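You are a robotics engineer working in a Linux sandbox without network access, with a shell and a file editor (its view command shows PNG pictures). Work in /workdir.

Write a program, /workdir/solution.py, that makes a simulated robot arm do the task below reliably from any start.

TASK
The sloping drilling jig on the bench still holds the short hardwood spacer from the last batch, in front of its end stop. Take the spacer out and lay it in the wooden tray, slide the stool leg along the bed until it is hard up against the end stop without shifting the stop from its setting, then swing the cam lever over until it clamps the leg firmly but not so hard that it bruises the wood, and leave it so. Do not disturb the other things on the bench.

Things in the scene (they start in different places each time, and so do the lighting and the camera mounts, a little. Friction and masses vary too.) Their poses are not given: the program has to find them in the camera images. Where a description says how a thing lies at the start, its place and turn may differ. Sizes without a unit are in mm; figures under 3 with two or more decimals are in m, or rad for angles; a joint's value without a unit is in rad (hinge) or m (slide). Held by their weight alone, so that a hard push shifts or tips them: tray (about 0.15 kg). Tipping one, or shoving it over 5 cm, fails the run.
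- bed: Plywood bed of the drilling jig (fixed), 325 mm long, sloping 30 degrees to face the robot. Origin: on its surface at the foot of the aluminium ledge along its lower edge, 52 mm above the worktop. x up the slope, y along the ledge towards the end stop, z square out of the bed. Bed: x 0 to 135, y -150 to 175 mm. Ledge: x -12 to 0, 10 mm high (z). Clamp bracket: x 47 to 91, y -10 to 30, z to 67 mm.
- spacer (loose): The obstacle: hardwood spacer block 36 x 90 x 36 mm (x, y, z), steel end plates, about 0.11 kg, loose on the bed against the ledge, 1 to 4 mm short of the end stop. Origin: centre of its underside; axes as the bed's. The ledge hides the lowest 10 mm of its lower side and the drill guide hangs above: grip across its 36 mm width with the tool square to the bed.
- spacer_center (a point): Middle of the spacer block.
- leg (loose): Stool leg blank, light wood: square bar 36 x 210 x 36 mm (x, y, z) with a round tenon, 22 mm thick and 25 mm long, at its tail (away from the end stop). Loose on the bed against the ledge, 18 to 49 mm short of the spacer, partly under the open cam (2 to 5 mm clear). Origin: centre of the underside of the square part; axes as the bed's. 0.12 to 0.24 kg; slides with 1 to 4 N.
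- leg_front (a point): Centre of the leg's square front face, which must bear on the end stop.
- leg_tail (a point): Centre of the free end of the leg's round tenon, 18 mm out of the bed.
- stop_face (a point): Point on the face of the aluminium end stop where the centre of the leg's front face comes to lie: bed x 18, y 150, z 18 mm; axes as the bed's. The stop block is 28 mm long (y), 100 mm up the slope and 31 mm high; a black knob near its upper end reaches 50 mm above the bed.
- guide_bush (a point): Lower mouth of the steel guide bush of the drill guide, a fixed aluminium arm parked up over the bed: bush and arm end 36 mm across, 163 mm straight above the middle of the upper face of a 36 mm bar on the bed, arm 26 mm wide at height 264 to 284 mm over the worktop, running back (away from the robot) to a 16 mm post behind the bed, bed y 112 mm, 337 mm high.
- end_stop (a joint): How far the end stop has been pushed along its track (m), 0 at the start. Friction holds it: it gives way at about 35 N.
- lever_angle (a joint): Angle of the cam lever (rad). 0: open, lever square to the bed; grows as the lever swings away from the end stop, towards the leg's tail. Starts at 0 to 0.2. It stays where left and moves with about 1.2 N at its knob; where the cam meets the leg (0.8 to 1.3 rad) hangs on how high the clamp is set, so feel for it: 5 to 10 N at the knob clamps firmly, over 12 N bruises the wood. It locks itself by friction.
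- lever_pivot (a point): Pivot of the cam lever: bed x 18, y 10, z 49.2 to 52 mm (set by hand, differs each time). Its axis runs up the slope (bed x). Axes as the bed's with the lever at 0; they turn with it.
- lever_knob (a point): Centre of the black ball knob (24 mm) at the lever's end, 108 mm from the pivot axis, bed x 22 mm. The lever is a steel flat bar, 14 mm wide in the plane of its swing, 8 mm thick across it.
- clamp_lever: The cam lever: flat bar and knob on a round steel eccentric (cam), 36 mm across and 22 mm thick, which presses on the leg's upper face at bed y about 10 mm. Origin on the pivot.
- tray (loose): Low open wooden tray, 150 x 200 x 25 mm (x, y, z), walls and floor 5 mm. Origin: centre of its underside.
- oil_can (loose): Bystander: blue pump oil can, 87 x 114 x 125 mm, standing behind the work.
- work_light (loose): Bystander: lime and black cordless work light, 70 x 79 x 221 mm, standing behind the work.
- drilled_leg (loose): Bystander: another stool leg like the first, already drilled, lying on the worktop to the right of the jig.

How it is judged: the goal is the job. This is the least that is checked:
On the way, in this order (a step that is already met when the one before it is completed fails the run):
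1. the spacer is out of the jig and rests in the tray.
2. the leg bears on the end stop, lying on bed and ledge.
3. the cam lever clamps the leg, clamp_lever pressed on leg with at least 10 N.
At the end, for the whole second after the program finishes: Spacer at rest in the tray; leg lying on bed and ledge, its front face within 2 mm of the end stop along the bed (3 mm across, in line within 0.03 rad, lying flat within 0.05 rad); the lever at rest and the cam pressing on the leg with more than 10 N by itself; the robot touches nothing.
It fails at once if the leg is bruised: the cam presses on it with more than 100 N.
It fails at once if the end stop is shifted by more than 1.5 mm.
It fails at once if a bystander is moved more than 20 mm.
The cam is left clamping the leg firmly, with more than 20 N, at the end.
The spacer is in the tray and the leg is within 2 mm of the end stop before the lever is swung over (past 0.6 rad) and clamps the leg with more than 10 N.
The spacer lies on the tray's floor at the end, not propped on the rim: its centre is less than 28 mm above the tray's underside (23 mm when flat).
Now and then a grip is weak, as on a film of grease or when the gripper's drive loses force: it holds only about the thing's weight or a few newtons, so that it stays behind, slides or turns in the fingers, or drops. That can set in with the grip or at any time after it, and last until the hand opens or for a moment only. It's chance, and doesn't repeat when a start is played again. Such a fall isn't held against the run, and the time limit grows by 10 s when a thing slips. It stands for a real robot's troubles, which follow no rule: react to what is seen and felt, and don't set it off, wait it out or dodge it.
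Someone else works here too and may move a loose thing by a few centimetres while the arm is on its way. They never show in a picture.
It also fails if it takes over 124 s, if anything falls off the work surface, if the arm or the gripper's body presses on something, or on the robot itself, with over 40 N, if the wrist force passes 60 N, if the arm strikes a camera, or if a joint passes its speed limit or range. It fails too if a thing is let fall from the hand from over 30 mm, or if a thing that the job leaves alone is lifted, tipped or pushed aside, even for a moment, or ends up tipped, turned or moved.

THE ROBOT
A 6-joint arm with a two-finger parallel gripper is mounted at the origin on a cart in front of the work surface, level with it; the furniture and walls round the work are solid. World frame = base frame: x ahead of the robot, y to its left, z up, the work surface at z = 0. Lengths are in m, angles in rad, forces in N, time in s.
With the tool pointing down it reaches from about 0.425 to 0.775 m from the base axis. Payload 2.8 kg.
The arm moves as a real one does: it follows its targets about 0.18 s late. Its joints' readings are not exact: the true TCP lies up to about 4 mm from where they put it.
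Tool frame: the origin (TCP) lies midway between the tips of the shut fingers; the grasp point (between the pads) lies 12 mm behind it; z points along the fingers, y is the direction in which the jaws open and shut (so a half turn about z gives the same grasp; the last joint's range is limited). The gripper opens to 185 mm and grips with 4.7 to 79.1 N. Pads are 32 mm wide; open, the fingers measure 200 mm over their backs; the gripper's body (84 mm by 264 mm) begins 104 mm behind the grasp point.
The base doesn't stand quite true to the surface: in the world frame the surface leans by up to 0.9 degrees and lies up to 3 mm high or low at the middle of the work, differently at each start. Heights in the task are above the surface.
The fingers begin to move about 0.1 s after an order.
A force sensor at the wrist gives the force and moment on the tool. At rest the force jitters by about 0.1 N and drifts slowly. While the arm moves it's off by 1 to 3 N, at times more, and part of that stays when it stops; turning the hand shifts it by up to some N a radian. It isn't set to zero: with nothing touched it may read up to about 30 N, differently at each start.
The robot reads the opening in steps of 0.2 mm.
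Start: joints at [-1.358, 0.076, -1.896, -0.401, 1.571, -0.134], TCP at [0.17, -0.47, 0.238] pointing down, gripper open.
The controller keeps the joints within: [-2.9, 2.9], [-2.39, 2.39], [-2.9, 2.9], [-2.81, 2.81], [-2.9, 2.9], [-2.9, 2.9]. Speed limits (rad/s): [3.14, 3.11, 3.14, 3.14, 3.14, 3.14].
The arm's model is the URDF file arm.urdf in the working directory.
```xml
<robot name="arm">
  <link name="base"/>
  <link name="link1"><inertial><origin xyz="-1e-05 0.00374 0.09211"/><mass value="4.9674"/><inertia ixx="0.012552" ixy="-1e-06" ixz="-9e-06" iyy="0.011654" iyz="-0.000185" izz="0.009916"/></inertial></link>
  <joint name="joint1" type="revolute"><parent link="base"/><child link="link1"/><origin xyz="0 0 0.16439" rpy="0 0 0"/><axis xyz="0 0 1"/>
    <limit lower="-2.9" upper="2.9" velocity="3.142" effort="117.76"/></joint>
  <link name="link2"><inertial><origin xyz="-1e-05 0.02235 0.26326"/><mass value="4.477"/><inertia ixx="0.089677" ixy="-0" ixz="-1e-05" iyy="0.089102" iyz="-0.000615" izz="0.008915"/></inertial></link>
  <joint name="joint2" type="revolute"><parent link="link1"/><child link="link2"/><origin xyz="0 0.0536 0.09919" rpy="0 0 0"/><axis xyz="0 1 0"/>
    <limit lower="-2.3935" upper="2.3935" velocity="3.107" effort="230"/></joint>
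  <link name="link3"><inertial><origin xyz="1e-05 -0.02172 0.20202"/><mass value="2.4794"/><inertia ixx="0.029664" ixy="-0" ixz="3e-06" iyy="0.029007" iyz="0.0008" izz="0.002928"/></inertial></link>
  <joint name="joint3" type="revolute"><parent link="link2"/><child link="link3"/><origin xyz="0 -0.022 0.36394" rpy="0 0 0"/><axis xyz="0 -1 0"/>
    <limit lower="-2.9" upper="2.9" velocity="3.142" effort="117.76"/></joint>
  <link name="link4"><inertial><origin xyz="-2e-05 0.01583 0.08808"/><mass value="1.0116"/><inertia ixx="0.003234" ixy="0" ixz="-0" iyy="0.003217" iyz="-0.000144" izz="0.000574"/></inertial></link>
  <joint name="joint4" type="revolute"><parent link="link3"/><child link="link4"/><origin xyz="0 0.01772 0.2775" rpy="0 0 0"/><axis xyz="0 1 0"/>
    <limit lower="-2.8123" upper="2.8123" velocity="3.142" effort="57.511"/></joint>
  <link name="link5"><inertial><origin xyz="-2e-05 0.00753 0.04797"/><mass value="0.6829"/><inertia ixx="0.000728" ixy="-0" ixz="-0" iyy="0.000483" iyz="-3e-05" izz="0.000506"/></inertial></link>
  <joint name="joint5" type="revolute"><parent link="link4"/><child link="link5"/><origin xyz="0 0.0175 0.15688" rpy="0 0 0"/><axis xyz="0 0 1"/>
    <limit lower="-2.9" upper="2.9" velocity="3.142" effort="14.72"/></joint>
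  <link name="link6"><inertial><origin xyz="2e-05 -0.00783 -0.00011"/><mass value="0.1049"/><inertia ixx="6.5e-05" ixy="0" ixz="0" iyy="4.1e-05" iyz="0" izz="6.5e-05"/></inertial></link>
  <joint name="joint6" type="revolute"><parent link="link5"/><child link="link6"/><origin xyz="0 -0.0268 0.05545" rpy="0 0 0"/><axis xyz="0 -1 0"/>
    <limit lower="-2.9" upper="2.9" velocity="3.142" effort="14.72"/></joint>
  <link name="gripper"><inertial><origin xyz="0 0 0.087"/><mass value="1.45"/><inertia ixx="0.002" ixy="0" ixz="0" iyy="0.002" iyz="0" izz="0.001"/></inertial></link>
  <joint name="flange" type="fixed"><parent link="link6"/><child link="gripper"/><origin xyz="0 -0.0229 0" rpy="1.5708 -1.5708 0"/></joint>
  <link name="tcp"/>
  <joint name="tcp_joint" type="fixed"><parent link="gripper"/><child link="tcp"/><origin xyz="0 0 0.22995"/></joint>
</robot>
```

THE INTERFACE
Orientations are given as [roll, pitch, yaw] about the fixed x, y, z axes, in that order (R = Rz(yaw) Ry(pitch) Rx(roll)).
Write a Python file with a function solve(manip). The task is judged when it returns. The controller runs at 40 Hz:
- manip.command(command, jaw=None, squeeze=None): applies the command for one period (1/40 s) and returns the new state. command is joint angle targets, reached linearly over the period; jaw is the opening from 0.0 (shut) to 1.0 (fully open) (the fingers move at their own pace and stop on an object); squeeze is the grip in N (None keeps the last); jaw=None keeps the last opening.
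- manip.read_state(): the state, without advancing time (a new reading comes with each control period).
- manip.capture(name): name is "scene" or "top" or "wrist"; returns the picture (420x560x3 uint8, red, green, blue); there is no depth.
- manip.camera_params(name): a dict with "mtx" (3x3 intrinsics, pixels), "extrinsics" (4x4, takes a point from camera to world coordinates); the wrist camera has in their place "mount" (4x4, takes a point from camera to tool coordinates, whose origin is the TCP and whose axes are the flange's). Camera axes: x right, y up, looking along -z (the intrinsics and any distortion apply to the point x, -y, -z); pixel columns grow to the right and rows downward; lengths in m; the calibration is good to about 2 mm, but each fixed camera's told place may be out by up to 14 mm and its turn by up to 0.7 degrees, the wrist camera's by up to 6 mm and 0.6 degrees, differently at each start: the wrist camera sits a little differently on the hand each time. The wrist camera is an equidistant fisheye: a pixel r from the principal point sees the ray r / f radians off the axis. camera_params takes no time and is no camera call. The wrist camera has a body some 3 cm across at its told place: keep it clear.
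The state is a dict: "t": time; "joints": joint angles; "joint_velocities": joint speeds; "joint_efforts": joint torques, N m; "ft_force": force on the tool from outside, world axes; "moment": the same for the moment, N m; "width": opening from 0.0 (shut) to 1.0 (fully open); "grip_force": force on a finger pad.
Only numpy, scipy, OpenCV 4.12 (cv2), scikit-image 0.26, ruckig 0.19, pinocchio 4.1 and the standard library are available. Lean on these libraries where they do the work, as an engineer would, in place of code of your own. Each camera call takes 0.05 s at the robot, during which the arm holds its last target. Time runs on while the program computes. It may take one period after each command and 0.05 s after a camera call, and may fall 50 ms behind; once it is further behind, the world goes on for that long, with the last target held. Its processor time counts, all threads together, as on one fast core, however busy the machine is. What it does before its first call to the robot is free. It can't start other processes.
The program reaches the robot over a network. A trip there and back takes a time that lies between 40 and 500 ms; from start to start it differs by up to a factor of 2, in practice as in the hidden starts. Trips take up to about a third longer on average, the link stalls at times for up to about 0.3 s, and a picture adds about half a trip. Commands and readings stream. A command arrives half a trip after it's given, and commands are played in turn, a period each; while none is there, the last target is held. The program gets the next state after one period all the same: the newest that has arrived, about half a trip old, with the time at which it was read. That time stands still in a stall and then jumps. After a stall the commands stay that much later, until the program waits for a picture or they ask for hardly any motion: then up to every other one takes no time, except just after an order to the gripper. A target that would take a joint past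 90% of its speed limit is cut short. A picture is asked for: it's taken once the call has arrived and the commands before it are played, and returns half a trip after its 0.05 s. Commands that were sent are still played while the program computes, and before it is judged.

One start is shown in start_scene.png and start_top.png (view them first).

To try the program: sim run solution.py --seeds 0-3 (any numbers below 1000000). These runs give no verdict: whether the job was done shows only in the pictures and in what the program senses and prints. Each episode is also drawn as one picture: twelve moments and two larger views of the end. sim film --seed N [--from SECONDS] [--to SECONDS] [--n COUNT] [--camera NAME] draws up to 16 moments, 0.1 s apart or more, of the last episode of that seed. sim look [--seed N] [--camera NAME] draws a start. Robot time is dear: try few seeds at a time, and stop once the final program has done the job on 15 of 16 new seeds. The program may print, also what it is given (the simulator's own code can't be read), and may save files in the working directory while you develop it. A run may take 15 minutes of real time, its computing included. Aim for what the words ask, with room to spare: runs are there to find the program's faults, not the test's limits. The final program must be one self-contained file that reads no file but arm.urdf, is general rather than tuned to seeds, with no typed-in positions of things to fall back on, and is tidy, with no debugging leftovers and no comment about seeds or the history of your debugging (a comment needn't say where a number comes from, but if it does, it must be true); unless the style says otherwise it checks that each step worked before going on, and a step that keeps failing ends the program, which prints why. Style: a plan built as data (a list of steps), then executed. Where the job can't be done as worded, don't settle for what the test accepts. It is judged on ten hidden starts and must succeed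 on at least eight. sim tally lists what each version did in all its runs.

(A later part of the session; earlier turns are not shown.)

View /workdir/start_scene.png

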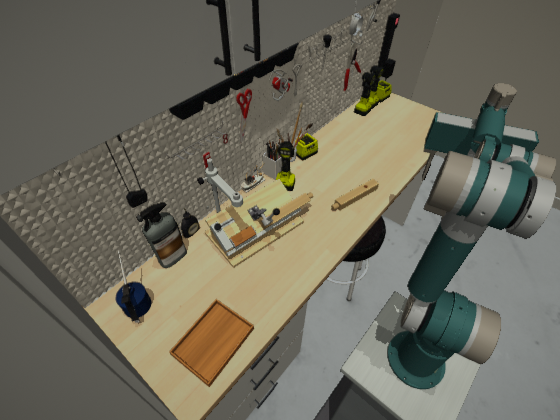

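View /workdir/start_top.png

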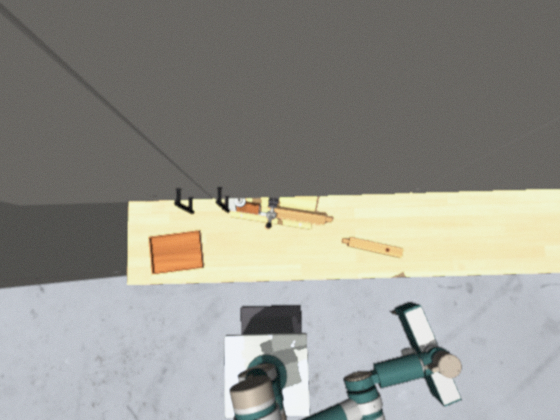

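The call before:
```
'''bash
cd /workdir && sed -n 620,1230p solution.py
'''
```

```text
        nearest = np.inf
        for frame in {part.frame for part in OBSTACLES} & self.parent.keys():
            local = apply(inverse(self.pose(frame)), points).T.astype(np.float32)
            for part in (p for p in OBSTACLES if p.frame == frame):
                beyond = np.maximum(part.low[:, None] - local, local - part.high[:, None])
                nearest = min(nearest, beyond.max(axis=0).min())
        return nearest


# ---------------------------------------------------------------------------------------------
# Moving and feeling

def profile(distance, speed, acceleration):
    """Positions, one per period, of a smooth move from rest at 0 to rest at distance."""
    request, trajectory = ruckig.InputParameter(1), ruckig.Trajectory(1)
    request.current_position, request.target_position = [0.0], [distance]
    request.max_velocity, request.max_acceleration = [speed], [acceleration]
    request.max_jerk = [8 * acceleration]
    ruckig.Ruckig(1).calculate(request, trajectory)
    times = np.arange(PERIOD, trajectory.duration + PERIOD, PERIOD)
    return [trajectory.at_time(min(t, trajectory.duration))[0][0] for t in times]


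class Arm:
    """Moves the tool along paths while watching the wrist force and the grip."""

    SQUEEZE = 16.0
    KNOCK = 18.0                # the force that stops a free move
    JOINT_RANGE = np.array([2.8, 2.3, 2.79, 2.6, 2.8, 2.86])
    JOINT_STEP = 2.2 * PERIOD

    def __init__(self, manip):
        self.model = pin.buildModelFromUrdf("arm.urdf")
        self.data = self.model.createData()
        self.tcp = self.model.getFrameId("tcp")
        self.manip = manip
        self.camera = manip.camera_params("wrist")
        self.state = manip.read_state()
        self.readings = deque([self.state], maxlen=8)
        self.tare = self.force()
        self.target = np.array(self.state["joints"])
        self.jaw = FULL_OPENING
        self.carrying = False

    def forward(self, joints):
        pin.framesForwardKinematics(self.model, self.data, np.asarray(joints))
        return self.data.oMf[self.tcp].homogeneous

    def joints_for(self, pose, joints):
        """The joint angles near the given ones that put the tool at a pose, or None."""
        for _ in range(40):
            now = self.forward(joints)
            offset, rotation = difference(now, pose)
            error = np.r_[now[:3, :3].T @ offset, rotation]
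            if abs(error).max() < 1e-6:
                return joints if (abs(joints) < self.JOINT_RANGE).all() else None
            jacobian = pin.computeFrameJacobian(self.model, self.data, joints, self.tcp)
            step = np.linalg.solve(jacobian.T @ jacobian + 1e-7 * np.eye(6), jacobian.T @ error)
            joints = joints + step * min(1, 0.3 / abs(step).max())
        return None

    def reaches(self, poses, spare=0.02):
        """Whether the tool can go through poses with some joint travel to spare."""
        joints = self.target
        for pose in poses:
            joints = self.joints_for(pose, joints)
            if joints is None or (abs(joints) > self.JOINT_RANGE - spare).any():
                return False
        return True

    @property
    def aim(self):
        """The pose last ordered."""
        return self.forward(self.target)

    @property
    def pose(self):
        """The pose last measured."""
        return self.forward(self.state["joints"])

    @property
    def opening(self):
        return self.state["width"] * FULL_OPENING

    def force(self, count=8):
        return np.mean([state["ft_force"] for state in list(self.readings)[-count:]], axis=0)

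    def tick(self):
        self.state = self.manip.command(self.target, self.jaw / FULL_OPENING, self.SQUEEZE)
        if self.state["t"] > self.readings[-1]["t"]:
            self.readings.append(self.state)

    def step_to(self, pose):
        joints = self.joints_for(pose, self.target)
        require(joints is not None, "a pose is out of the arm's reach")
        count = 1 + int(abs(joints - self.target).max() / self.JOINT_STEP)
        for target in np.linspace(self.target, joints, count + 1)[1:]:
            self.target = target
            self.tick()

    def settle(self, watch=lambda: None, seconds=0.55):
        """Wait, by the robot's clock, for the last order to be played and for all to be at rest."""
        start = self.state["t"]
        while self.state["t"] < start + seconds + 1.5:
            self.tick()
            watch()
            recent = [np.r_[s["joints"], 0.1 * s["width"]] for s in list(self.readings)[-5:]]
            if self.state["t"] > start + seconds and np.ptp(recent, axis=0).max() < 5e-4:
                break

    def move(self, *poses, speed=0.3):
        """Go through poses in straight lines. Stops with a Fault on a knock or a lost load."""
        limit = max(self.KNOCK, np.linalg.norm(self.force() - self.tare) + 6)
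        for end in poses:
            start = self.aim
            length = path_length(start, end)
            for travel in profile(length, speed, 0.7):
                self.step_to(between(start, end, travel / length))
                if np.linalg.norm(self.force(2) - self.tare) > limit:
                    self.step_to(self.forward(self.readings[0]["joints"]))
                    self.settle()
                    raise Fault("the hand ran into something")
            require(not self.carrying or self.holds_bar(), "the spacer slipped out of the fingers")

    def creep(self, path, places, load, limit):
        """Step the tool through path(place) until load(place) passes limit, and come to rest.

        Returns whether the limit was passed.
        """
        for place in places:
            self.step_to(path(place))
            if load(place) > limit:
                break
        loads = [load(place)]
        self.settle(lambda: loads.append(load(place)))
        return max(loads) > limit

    def touch(self, end, speed, limit):
        """Creep in a straight line until a force resists or the load is lost; True if so."""
        start, calm = self.aim, self.force()
        offset = difference(start, end)[0]

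        def load(_):
            lost = self.carrying and not self.holds_bar()
            return np.inf if lost else (calm - self.force(3)) @ unit(offset)

        shares = np.linspace(0, 1, 2 + int(np.linalg.norm(offset) / (speed * PERIOD)))
        return self.creep(lambda share: between(start, end, share), shares, load, limit)

    def work_jaw(self, opening):
        """Open or shut the fingers and wait until they have stopped."""
        self.jaw = opening
        self.settle(seconds=0.8)

    def holds_bar(self):
        return self.jaw < BAR and abs(self.opening - BAR) < 4 * MM

    def look(self, settle=True):
        if settle:
            self.settle()
        image = self.manip.capture("wrist")
        self.tick()
        return View(image, np.array(self.camera["mtx"]), self.pose, self.opening)


# ---------------------------------------------------------------------------------------------
# The job

SURVEY_POSE = shift(0.39, 0.07, 0.31) @ turn(-0.35 * Y) @ DOWN     # sees all that is in reach
GRIP_OPENING = 58 * MM
LIFT = 38 * MM                  # takes the fingers clear of a spacer that stays behind
HOVER = 42 * MM                 # the spacer's height over the tray's floor before it goes down
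KNOB_FORCE = 7.0                # 5 to 10 N clamps firmly; the arm's delay adds about 1 N


def skin(parts, spacing):
    """Points over the surface of some boxes, for telling how near they come to things."""
    return np.vstack([np.vstack([corners(part), edge_points(part, spacing)[0],
                                 face_points(part, 2 * spacing)[0]]) for part in parts])


BODY_SKIN = skin([
    box("tool", (-30, 30), (-134, 134), (-222, -133)),
    box("tool", (-22, 22), (-80, 80), (-133, -112)),           # finger slides
    box("tool", (60, 100), (0, 36), (-230, -190)),             # camera
    box("tool", (-70, -30), (-20, 20), (-200, -150)),          # cable box
    box("tool", (-45, 45), (-45, 45), (-370, -220)),           # wrist
], 14 * MM)
FINGER_SKIN = skin([box("tool", (-16, 16), (18 * s, back * s), zs) for s in (-1, 1)
                    for back, zs in ((38, (-30, 0)), (45, (-112, -30)))], 10 * MM)
SPACER_SKIN = skin(SPACER, 12 * MM)

Route = namedtuple("Route", "way_in hover contact lifted way_out")


def facing_up(spacer, up):
    """The same square bar, with its frame rolled so that z is the face nearest to up."""
    return max((spacer @ turn(k * np.pi / 2 * Y) for k in range(4)), key=lambda p: p[:3, 2] @ up)


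def upright(tool):
    """The tool turned by the least angle that makes it point straight down."""
    down = -tool[2, :3]
    return tool @ turn(unit(np.cross(Z, down)) * np.arccos(min(1, down[2])))


def grip_pose(lean):
    """The tool in the spacer's frame: pads on its sides and above the ledge, leaning towards +y.

    Leaning keeps the pads square to the sides and takes the long hand out from under the guide.
    """
    tip = shift(0, -8 * MM * np.sin(lean), FINGER_HALF_WIDTH * abs(np.sin(lean)) - 4 * MM)
    return tip @ turn(-lean * X) @ turn(-np.pi / 2 * Z) @ DOWN


class Job:
    """The actions and the checks that PLAN is made of."""

    def __init__(self, manip):
        self.arm = Arm(manip)
        self.scene = Scene(self.arm.camera["mount"])
        self.views = []             # the pictures that show the spacer where it now lies
        self.route = None           # set while the hand is at the place of a grip
        self.rest = None            # the tool's pose when the spacer rests in the tray
        self.in_tray = False
        self.calm = None            # the wrist force with the finger off the knob
        self.angle = self.clamp_angle = self.knob_force = 0.0

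    # Poses and routes

    def over_jig(self, along=10 * MM):
        """Looks at the whole jig from above and in front of the lever's knob."""
        return self.scene.pose("stand") @ shift(-0.105, along, 0.25) @ turn(-0.26 * Y) @ DOWN

    def over_tray(self):
        """Looks into the tray from no further ahead than over_jig, which is clear of the guide."""
        x, y, _ = self.scene.pose("tray")[:3, 3]
        return shift(min(x - 0.11, self.over_jig()[0, 3]), y - 0.04, 0.22) @ turn(-0.26 * Y) @ DOWN

    def merit(self, poses, tips=FINGER_SKIN):
        """Rates a path by the room it leaves and how little it turns; -inf if it is blocked."""
        poses, path = [self.arm.aim, *poses], []
        for start, end in zip(poses, poses[1:]):
            count = 1 + int(path_length(start, end) / 0.06)
            path += [between(start, end, (k + 1) / count) for k in range(count)]
        if not self.arm.reaches(path):
            return -np.inf
        body, fingers = (self.scene.distance(np.vstack([apply(pose, points) for pose in path]))
                         for points in (BODY_SKIN, tips))
        if body < 8 * MM or fingers < MM:
            return -np.inf
        turning = np.linalg.norm(difference(poses[0], poses[-1])[1])
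        return min(body, 25 * MM) + 2 * min(fingers, 8 * MM) - 3 * MM * turning

    def grip_route(self, end, roll, lean):
        """The way to the spacer and out again, for one way of gripping it."""
        bed = self.scene.pose("bed")
        up = bed[:3, 2] if self.scene.spacer_lies_on_jig() else Z
        spacer = facing_up(self.scene.pose("spacer"), up) @ turn(roll * Y) @ turn(end * Z)
        contact = spacer @ grip_pose(lean)
        lifted = shift(*LIFT * Z - 2 * MM * bed[:3, 1]) @ contact
        aside = shift(-0.03) @ spacer @ shift(0, 0.11 * np.sin(lean), 0.11) @ grip_pose(lean)
        return Route(way_in=between(aside, upright(aside), 0.5),
                     hover=contact @ shift(z=-0.05), contact=contact, lifted=lifted,
                     way_out=lifted @ shift(z=-0.045))

    def best_grip(self):
        """The (end, roll, lean) of the grip that leaves the hand most room."""
        leans = (0.55, 0.7) if self.scene.spacer_lies_on_jig() else (-0.7, -0.35, 0, 0.35, 0.7)
        merit, *way = max((self.merit(self.grip_route(end, roll, lean)) - 50 * MM * abs(roll)
                           - 3 * MM * abs(lean), end, roll, lean)
                          for end, roll, lean in product((0, np.pi), (0, -0.3, 0.3), leans))
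        require(np.isfinite(merit), "the hand has no room to grip the spacer")
        return way

    def tray_options(self, detour, tip):
        """Rate places in the tray for the spacer, which is to arrive tipped by an angle."""
        held = self.scene.local["spacer"]
        tips = np.vstack([FINGER_SKIN, apply(held, SPACER_SKIN)])
        height = TRAY_FLOOR - spacer_corners(turn(tip * X))[:, 2].min()
        ys = np.linspace(-0.06, 0.06, 7) if detour else (-0.04, 0, 0.04)
        for y, yaw in product(ys, np.linspace(0, 2 * np.pi, 24, endpoint=False)):
            place = shift(0, y, height) @ turn(yaw * Z) @ turn(tip * X)
            if tray_margin(place) > 10 * MM:
                rest = self.scene.pose("tray") @ place @ inverse(held)
                way = [shift(z=HOVER) @ rest]
                if detour:      # round the front of the jig, upright so that the arm folds less
                    halfway = upright(between(self.arm.aim, way[0], 0.5))
                    way.insert(0, shift(-0.05, 0, 0.03) @ halfway)
                merit = self.merit([*way, shift(z=8 * MM) @ rest], tips) - 5 * MM * detour
                yield merit + min(tray_margin(place), 25 * MM), way, rest

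    def tray_route(self):
        """The way to above the tray, and the tool's pose when the spacer rests well inside it."""
        held = self.scene.local["spacer"]
        lean = np.arctan2(-held[2, 1], -held[2, 2])
        options = []
        for detour, most_lean, enough in ((False, 0.9, 45 * MM), (True, 0.9, 0), (True, 0.35, 0)):
            options += self.tray_options(detour, lean - np.clip(lean, -most_lean, most_lean))
            merit, way, rest = max(options, key=lambda option: option[0])
            if merit > enough:
                break
        require(np.isfinite(merit), "the hand has no room over the tray")
        return way, rest

    def look_at_jig(self):
        self.arm.move(self.over_jig(), speed=0.4)
        view = self.arm.look()
        self.scene.find_lever(view)
        self.scene.find_leg(view)
        seen = self.scene.fit([view], ("bed", "lever", "leg"),
                              {"stand": STAND_DOUBT, "lever": LEVER_DOUBT, "leg": LEG_DOUBT})
        require(seen["bed"] > 0.45, "the jig is not where it was")

    # The bench

    def survey(self):
        wide_open = self.arm.look(settle=False)
        self.arm.jaw = 100 * MM
        self.arm.move(SURVEY_POSE, speed=0.5)
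        view = self.arm.look()
        self.scene = Scene(self.arm.camera["mount"])
        self.scene.balance_colours(view)
        self.scene.calibrate_camera([wide_open, view])
        self.scene.find_jig(view)
        self.scene.find_tray(view, (0.25, 0.5, 0, 0, 0, 1.6))
        self.scene.find_leg(view)
        self.scene.find_oil_can(view)
        self.scene.find_wall(view)
        self.views = [view]

    def check_clamp_open(self):
        require(self.scene.lever_angle() < 0.5, "the clamp is not open")

    # The spacer

    def spacer_is_taken(self):
        return self.in_tray or (self.arm.carrying and self.arm.holds_bar())

    def spacer_is_laid(self):
        return self.in_tray

    def free_hand(self):
        """After a grip that went wrong, set down what is still held, let go and draw back."""
        arm = self.arm
        arm.carrying = arm.holds_bar() and self.route is not None
        if arm.carrying:
            arm.touch(self.route.contact, 0.012, 4)
            arm.carrying = False
        if arm.aim[2, 3] < 0.18:
            arm.work_jaw(GRIP_OPENING)
            arm.move(arm.aim @ shift(z=-0.04), speed=0.15)

    def find_spacer(self):
        """Look for it in the jig if the hand is there, else all over the bench."""
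        arm, scene = self.arm, self.scene
        self.free_hand()
        views, route = self.views, self.route
        self.views, self.route = [], None
        if route is not None:
            views = [arm.look()]
        if not (views and scene.find_seated_spacer(views[0])):
            if route is not None:
                arm.move(route.way_in)
            arm.jaw, views = 0.0, []
            for pose in (self.over_tray(), shift(-0.04) @ self.over_jig(40 * MM)):
                arm.move(pose, speed=0.4)
                views.append(arm.look())
            scene.find_tray(views[0], TRAY_SHIFT)
            scene.find_loose_spacer(views)
            self.in_tray = scene.spacer_lies_in_tray()
        self.views = views

    def check_spacer_on_bench(self):
        require(self.scene.relative("spacer", "stand")[2, 3] > 10 * MM,
                "what looks like the spacer is not on the bench")

    def grip_spacer(self):
        arm, scene = self.arm, self.scene
        views, self.views = self.views, []
        way = self.best_grip()
        self.route = self.grip_route(*way)
        arm.jaw = GRIP_OPENING
        arm.move(self.route.way_in, self.route.hover, speed=0.4)
        views.append(arm.look())
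        if scene.parent["spacer"] == "bed":
            doubt = {"stand": STAND_DOUBT, "spacer": FLAT_DOUBT}
            scene.fit(views, ("bed", "spacer", "lever", *PADS),
                      {**doubt, "camera": MOUNT_DOUBT, "lever": LEVER_DOUBT}, (8, 4, 2))
            scene.fit(views[-1:], ("bed", "spacer"), doubt, (3, 2))
        else:
            scene.fit_spacer(views, (8, 4, 2))
        seen = scene.fit(views[-1:], ("spacer",), {"spacer": (0.002, 0.002, 0, 0, 0, 0)}, (3, 2))
        require(seen["spacer"] > 0.45, "the spacer is no longer where it was seen")
        self.route = self.grip_route(*way)
        arm.move(self.route.contact @ shift(z=-0.035), speed=0.1)
        require(not arm.touch(self.route.contact, 0.025, 6), "a finger came down on something")
        arm.work_jaw(0.0)
        scene.put("spacer", "tool", inverse(grip_pose(way[2])))

    def check_grip(self):
        require(self.arm.holds_bar(), "the fingers did not close on the spacer")

    def lift_spacer(self):
        """Lift it, and go on only if it hangs high enough not to catch on anything."""
        arm, scene, route = self.arm, self.scene, self.route
        arm.move(route.lifted, speed=0.06)
        view = arm.look()
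        require(arm.holds_bar(), "the spacer slipped out of the fingers")
        gripped = scene.local["spacer"]
        require(scene.find_held_spacer(view), "the spacer is not seen between the fingers")
        sag = -BAR / 2 - spacer_corners(inverse(gripped) @ scene.local["spacer"])[:, 2].min()
        require(sag < 6 * MM, "the spacer slid in the fingers")
        arm.carrying = True
        arm.move(route.way_out, speed=0.08)

    def check_carrying(self):
        require(self.arm.holds_bar(), "the spacer slipped out of the fingers")

    def review_resting_place(self):
        """Look at tray and spacer again; False if either has moved too far to adjust for."""
        scene = self.scene
        view, tray, held = self.arm.look(), scene.pose("tray"), scene.local["spacer"]
        self.check_carrying()
        scene.find_tray(view, TRAY_SHIFT)
        scene.find_held_spacer(view)
        new_tray, new_held = scene.pose("tray"), scene.local["spacer"]
        self.rest = new_tray @ inverse(tray) @ self.rest @ held @ inverse(new_held)
        return close(tray, new_tray) and close(held, new_held)

    def carry_spacer(self):
        self.route = None
        way, self.rest = self.tray_route()
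        self.arm.move(*way)

    def check_over_tray(self):
        require(self.review_resting_place(), "the tray or the spacer has moved")

    def lay_spacer(self):
        arm, scene, rest = self.arm, self.scene, self.rest
        if not arm.touch(shift(z=5 * MM) @ rest, 0.014, 4):
            arm.touch(shift(z=-6 * MM) @ rest, 0.004, 2.5)
        self.check_carrying()
        if arm.pose[2, 3] - rest[2, 3] > 14 * MM and not self.review_resting_place():
            arm.move(shift(z=0.03) @ arm.aim, speed=0.05)
            raise Fault("the spacer touched something above the tray's floor")
        arm.move(arm.pose, speed=0.02)
        arm.carrying = False
        laid = inverse(scene.pose("tray")) @ arm.pose @ scene.local["spacer"]
        scene.put("spacer", "tray", shift(*laid[:2, 3], TRAY_FLOOR + BAR / 2)
                  @ turn(np.arctan2(laid[1, 0], laid[0, 0]) * Z))
        arm.work_jaw(GRIP_OPENING)
        arm.move(shift(z=0.04) @ arm.aim, speed=0.15)

    def check_spacer_in_tray(self):
        self.arm.move(self.over_tray(), speed=0.4)
        view = self.arm.look()
        self.scene.find_tray(view, TRAY_SHIFT)
        seen = self.scene.fit_spacer([view], (10, 4, 2))
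        self.in_tray = seen > 0.45 and self.scene.spacer_lies_in_tray()
        require(self.in_tray, "the spacer is not seen lying in the tray")

    # The leg

    def pushing_pose(self, front, pitch):
        """The side of the shut fingers on the tenon, when the leg's front face is at bed y."""
        tail = shift(BAR / 2, front - LEG_LENGTH - FINGER_HALF_WIDTH, BAR / 2)
        return (self.scene.pose("bed") @ tail @ turn((BED_SLOPE - pitch) * Y)
                @ turn(np.pi / 2 * Z) @ DOWN @ shift(z=8 * MM))

    def slide_leg(self):
        arm, scene = self.arm, self.scene
        arm.jaw = 0.0
        self.look_at_jig()
        raised, gap = shift(z=-0.05), 10 * MM
        pitch = next((p for p in (BED_SLOPE, 0.43, 0.34) if arm.reaches(
            [self.pushing_pose(STOP_Y, p) @ raised], spare=0.15)), 0.26)
        arm.move(self.pushing_pose(scene.local["leg"][1, 3] - gap, pitch) @ raised, speed=0.4)
        scene.find_leg(arm.look())
        start = self.pushing_pose(scene.local["leg"][1, 3] - gap, pitch)
        arm.move(start @ shift(z=-0.028), speed=0.1)
        try:
            require(not arm.touch(start, 0.025, 6), "the fingers came down on something")
            arm.move(self.pushing_pose(STOP_Y - 7 * MM, pitch), speed=0.06)
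            arm.settle()
            require(arm.touch(self.pushing_pose(STOP_Y + 6 * MM, pitch), 0.0025, 4.5),
                    "the end stop was not felt")
        finally:
            clear = arm.aim @ shift(-gap)
            arm.move(clear, speed=0.05)
            arm.move(clear @ raised, self.over_jig(-0.09), speed=0.4)

    def check_leg_at_stop(self):
        self.look_at_jig()
        offset, rotation = difference(LEG_SEAT, self.scene.local["leg"])
        require(abs(offset[1]) < 2 * MM, "the leg is not at the end stop")
        require(abs(offset[0]) < 3 * MM and abs(rotation[2]) < 0.03, "the leg is off the ledge")

    # The clamp

    def swing_direction(self, angle):
        return self.scene.pose("bed")[:3, :3] @ (0, -np.cos(angle), -np.sin(angle))

    def swinging_pose(self, angle):
        """The edge of a shut fingertip behind the knob, when the lever is at an angle.

        The hand does not turn, which keeps the force sensor's offset steady. The edge starts
        low on the knob, so as not to ride over it, and ends with the fingertip on top of it.
        """
        bed, pose = self.scene.pose("bed"), self.over_jig()
        radius = LEVER_LENGTH + np.interp(angle, (0, 0.7), (-4 * MM, 1.5 * MM))
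        knob = apply(bed @ shift(*self.scene.local["lever"][:3, 3]) @ turn(angle * X), radius * Z)
        direction, edge = self.swing_direction(angle), pose[:3, 0]
        normal = unit(direction - (direction @ edge) * edge)
        pose[:3, 3] = knob - KNOB_RADIUS * normal + FINGERTIP_THICKNESS * bed[:3, 1]
        return pose

    def swing(self, end, speed, limit=np.inf):
        """Swing on to an angle, or until the knob resists, noting the most force it has taken."""
        def load(angle):
            force = (self.calm - self.arm.force(5)) @ self.swing_direction(angle)
            self.angle, self.knob_force = angle, max(self.knob_force, force)
            return force

        angles = self.angle + np.array(profile(end - self.angle, speed, 3.0))
        self.arm.creep(self.swinging_pose, angles, load, limit)

    def clamp_leg(self):
        arm = self.arm
        self.angle = self.scene.lever_angle() - 0.09
        arm.move(shift(z=0.03) @ self.swinging_pose(self.angle))
        arm.move(self.swinging_pose(self.angle), speed=0.08)
        arm.settle()
        self.calm = arm.force()
        if self.angle < 0.6:    # the cam cannot meet the leg yet; back off after, to zero the force
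            self.swing(0.72, 0.45, 6)
            self.swing(self.angle - 0.03, 0.2)
        self.calm, self.knob_force = arm.force(), 0.0
        while self.knob_force < KNOB_FORCE and self.angle < 1.5:
            self.swing(1.5, 0.05, 3)
            if self.knob_force < KNOB_FORCE:
                self.swing(self.angle + 0.08, 0.016, KNOB_FORCE)
        self.clamp_angle = self.angle
        self.swing(self.angle - 0.06, 0.15)
        self.knob_force -= (self.calm - arm.force()) @ self.swing_direction(self.angle)
        arm.move(shift(z=0.05) @ arm.aim)

    def check_clamped(self):
        self.check_leg_at_stop()
        require(self.knob_force > 5.5, "the cam does not press on the leg")
        require(self.scene.lever_angle() > self.clamp_angle - 0.12, "the lever came back")


# A step acts and is then checked. If either fails, the plan is taken up again at the step named
# by resume (the step itself by default). A step is passed over while its unless holds.
Step = namedtuple("Step", "name act check unless resume", defaults=(None, None))

PLAN = [
    Step("survey the bench", Job.survey, Job.check_clamp_open),
    Step("find the spacer", Job.find_spacer, Job.check_spacer_on_bench,
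         unless=Job.spacer_is_taken),
    Step("grip the spacer", Job.grip_spacer, Job.check_grip,
         unless=Job.spacer_is_taken, resume="find the spacer"),
    Step("take the spacer out", Job.lift_spacer, Job.check_carrying,
         unless=Job.spacer_is_taken, resume="find the spacer"),
    Step("carry the spacer to the tray", Job.carry_spacer, Job.check_over_tray,
         unless=Job.spacer_is_laid, resume="find the spacer"),
    Step("lay the spacer in the tray", Job.lay_spacer, Job.check_spacer_in_tray,
         unless=Job.spacer_is_laid, resume="find the spacer"),
    Step("slide the leg to the end stop", Job.slide_leg, Job.check_leg_at_stop),
    Step("clamp the leg", Job.clamp_leg, Job.check_clamped),
]
TRIES = 5


def solve(manip):
    job = Job(manip)
    names = [step.name for step in PLAN]
    failures = Counter()
    index = 0
    while index < len(PLAN):
        step = PLAN[index]
        try:
            if not (step.unless and step.unless(job)):
                step.act(job)
                step.check(job)
                print(f"{job.arm.state['t']:5.1f} s  done: {step.name}")
            index += 1
        except Fault as fault:
            print(f"{job.arm.state['t']:5.1f} s  could not {step.name}: {fault}")
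            failures[step.name] += 1
            if failures[step.name] == TRIES:
                print(f"Stopping after {TRIES} tries to {step.name}.")
                return
            index = names.index(step.resume or step.name)
    print(f"The leg is clamped, with {job.knob_force:.1f} N at the knob.")
```

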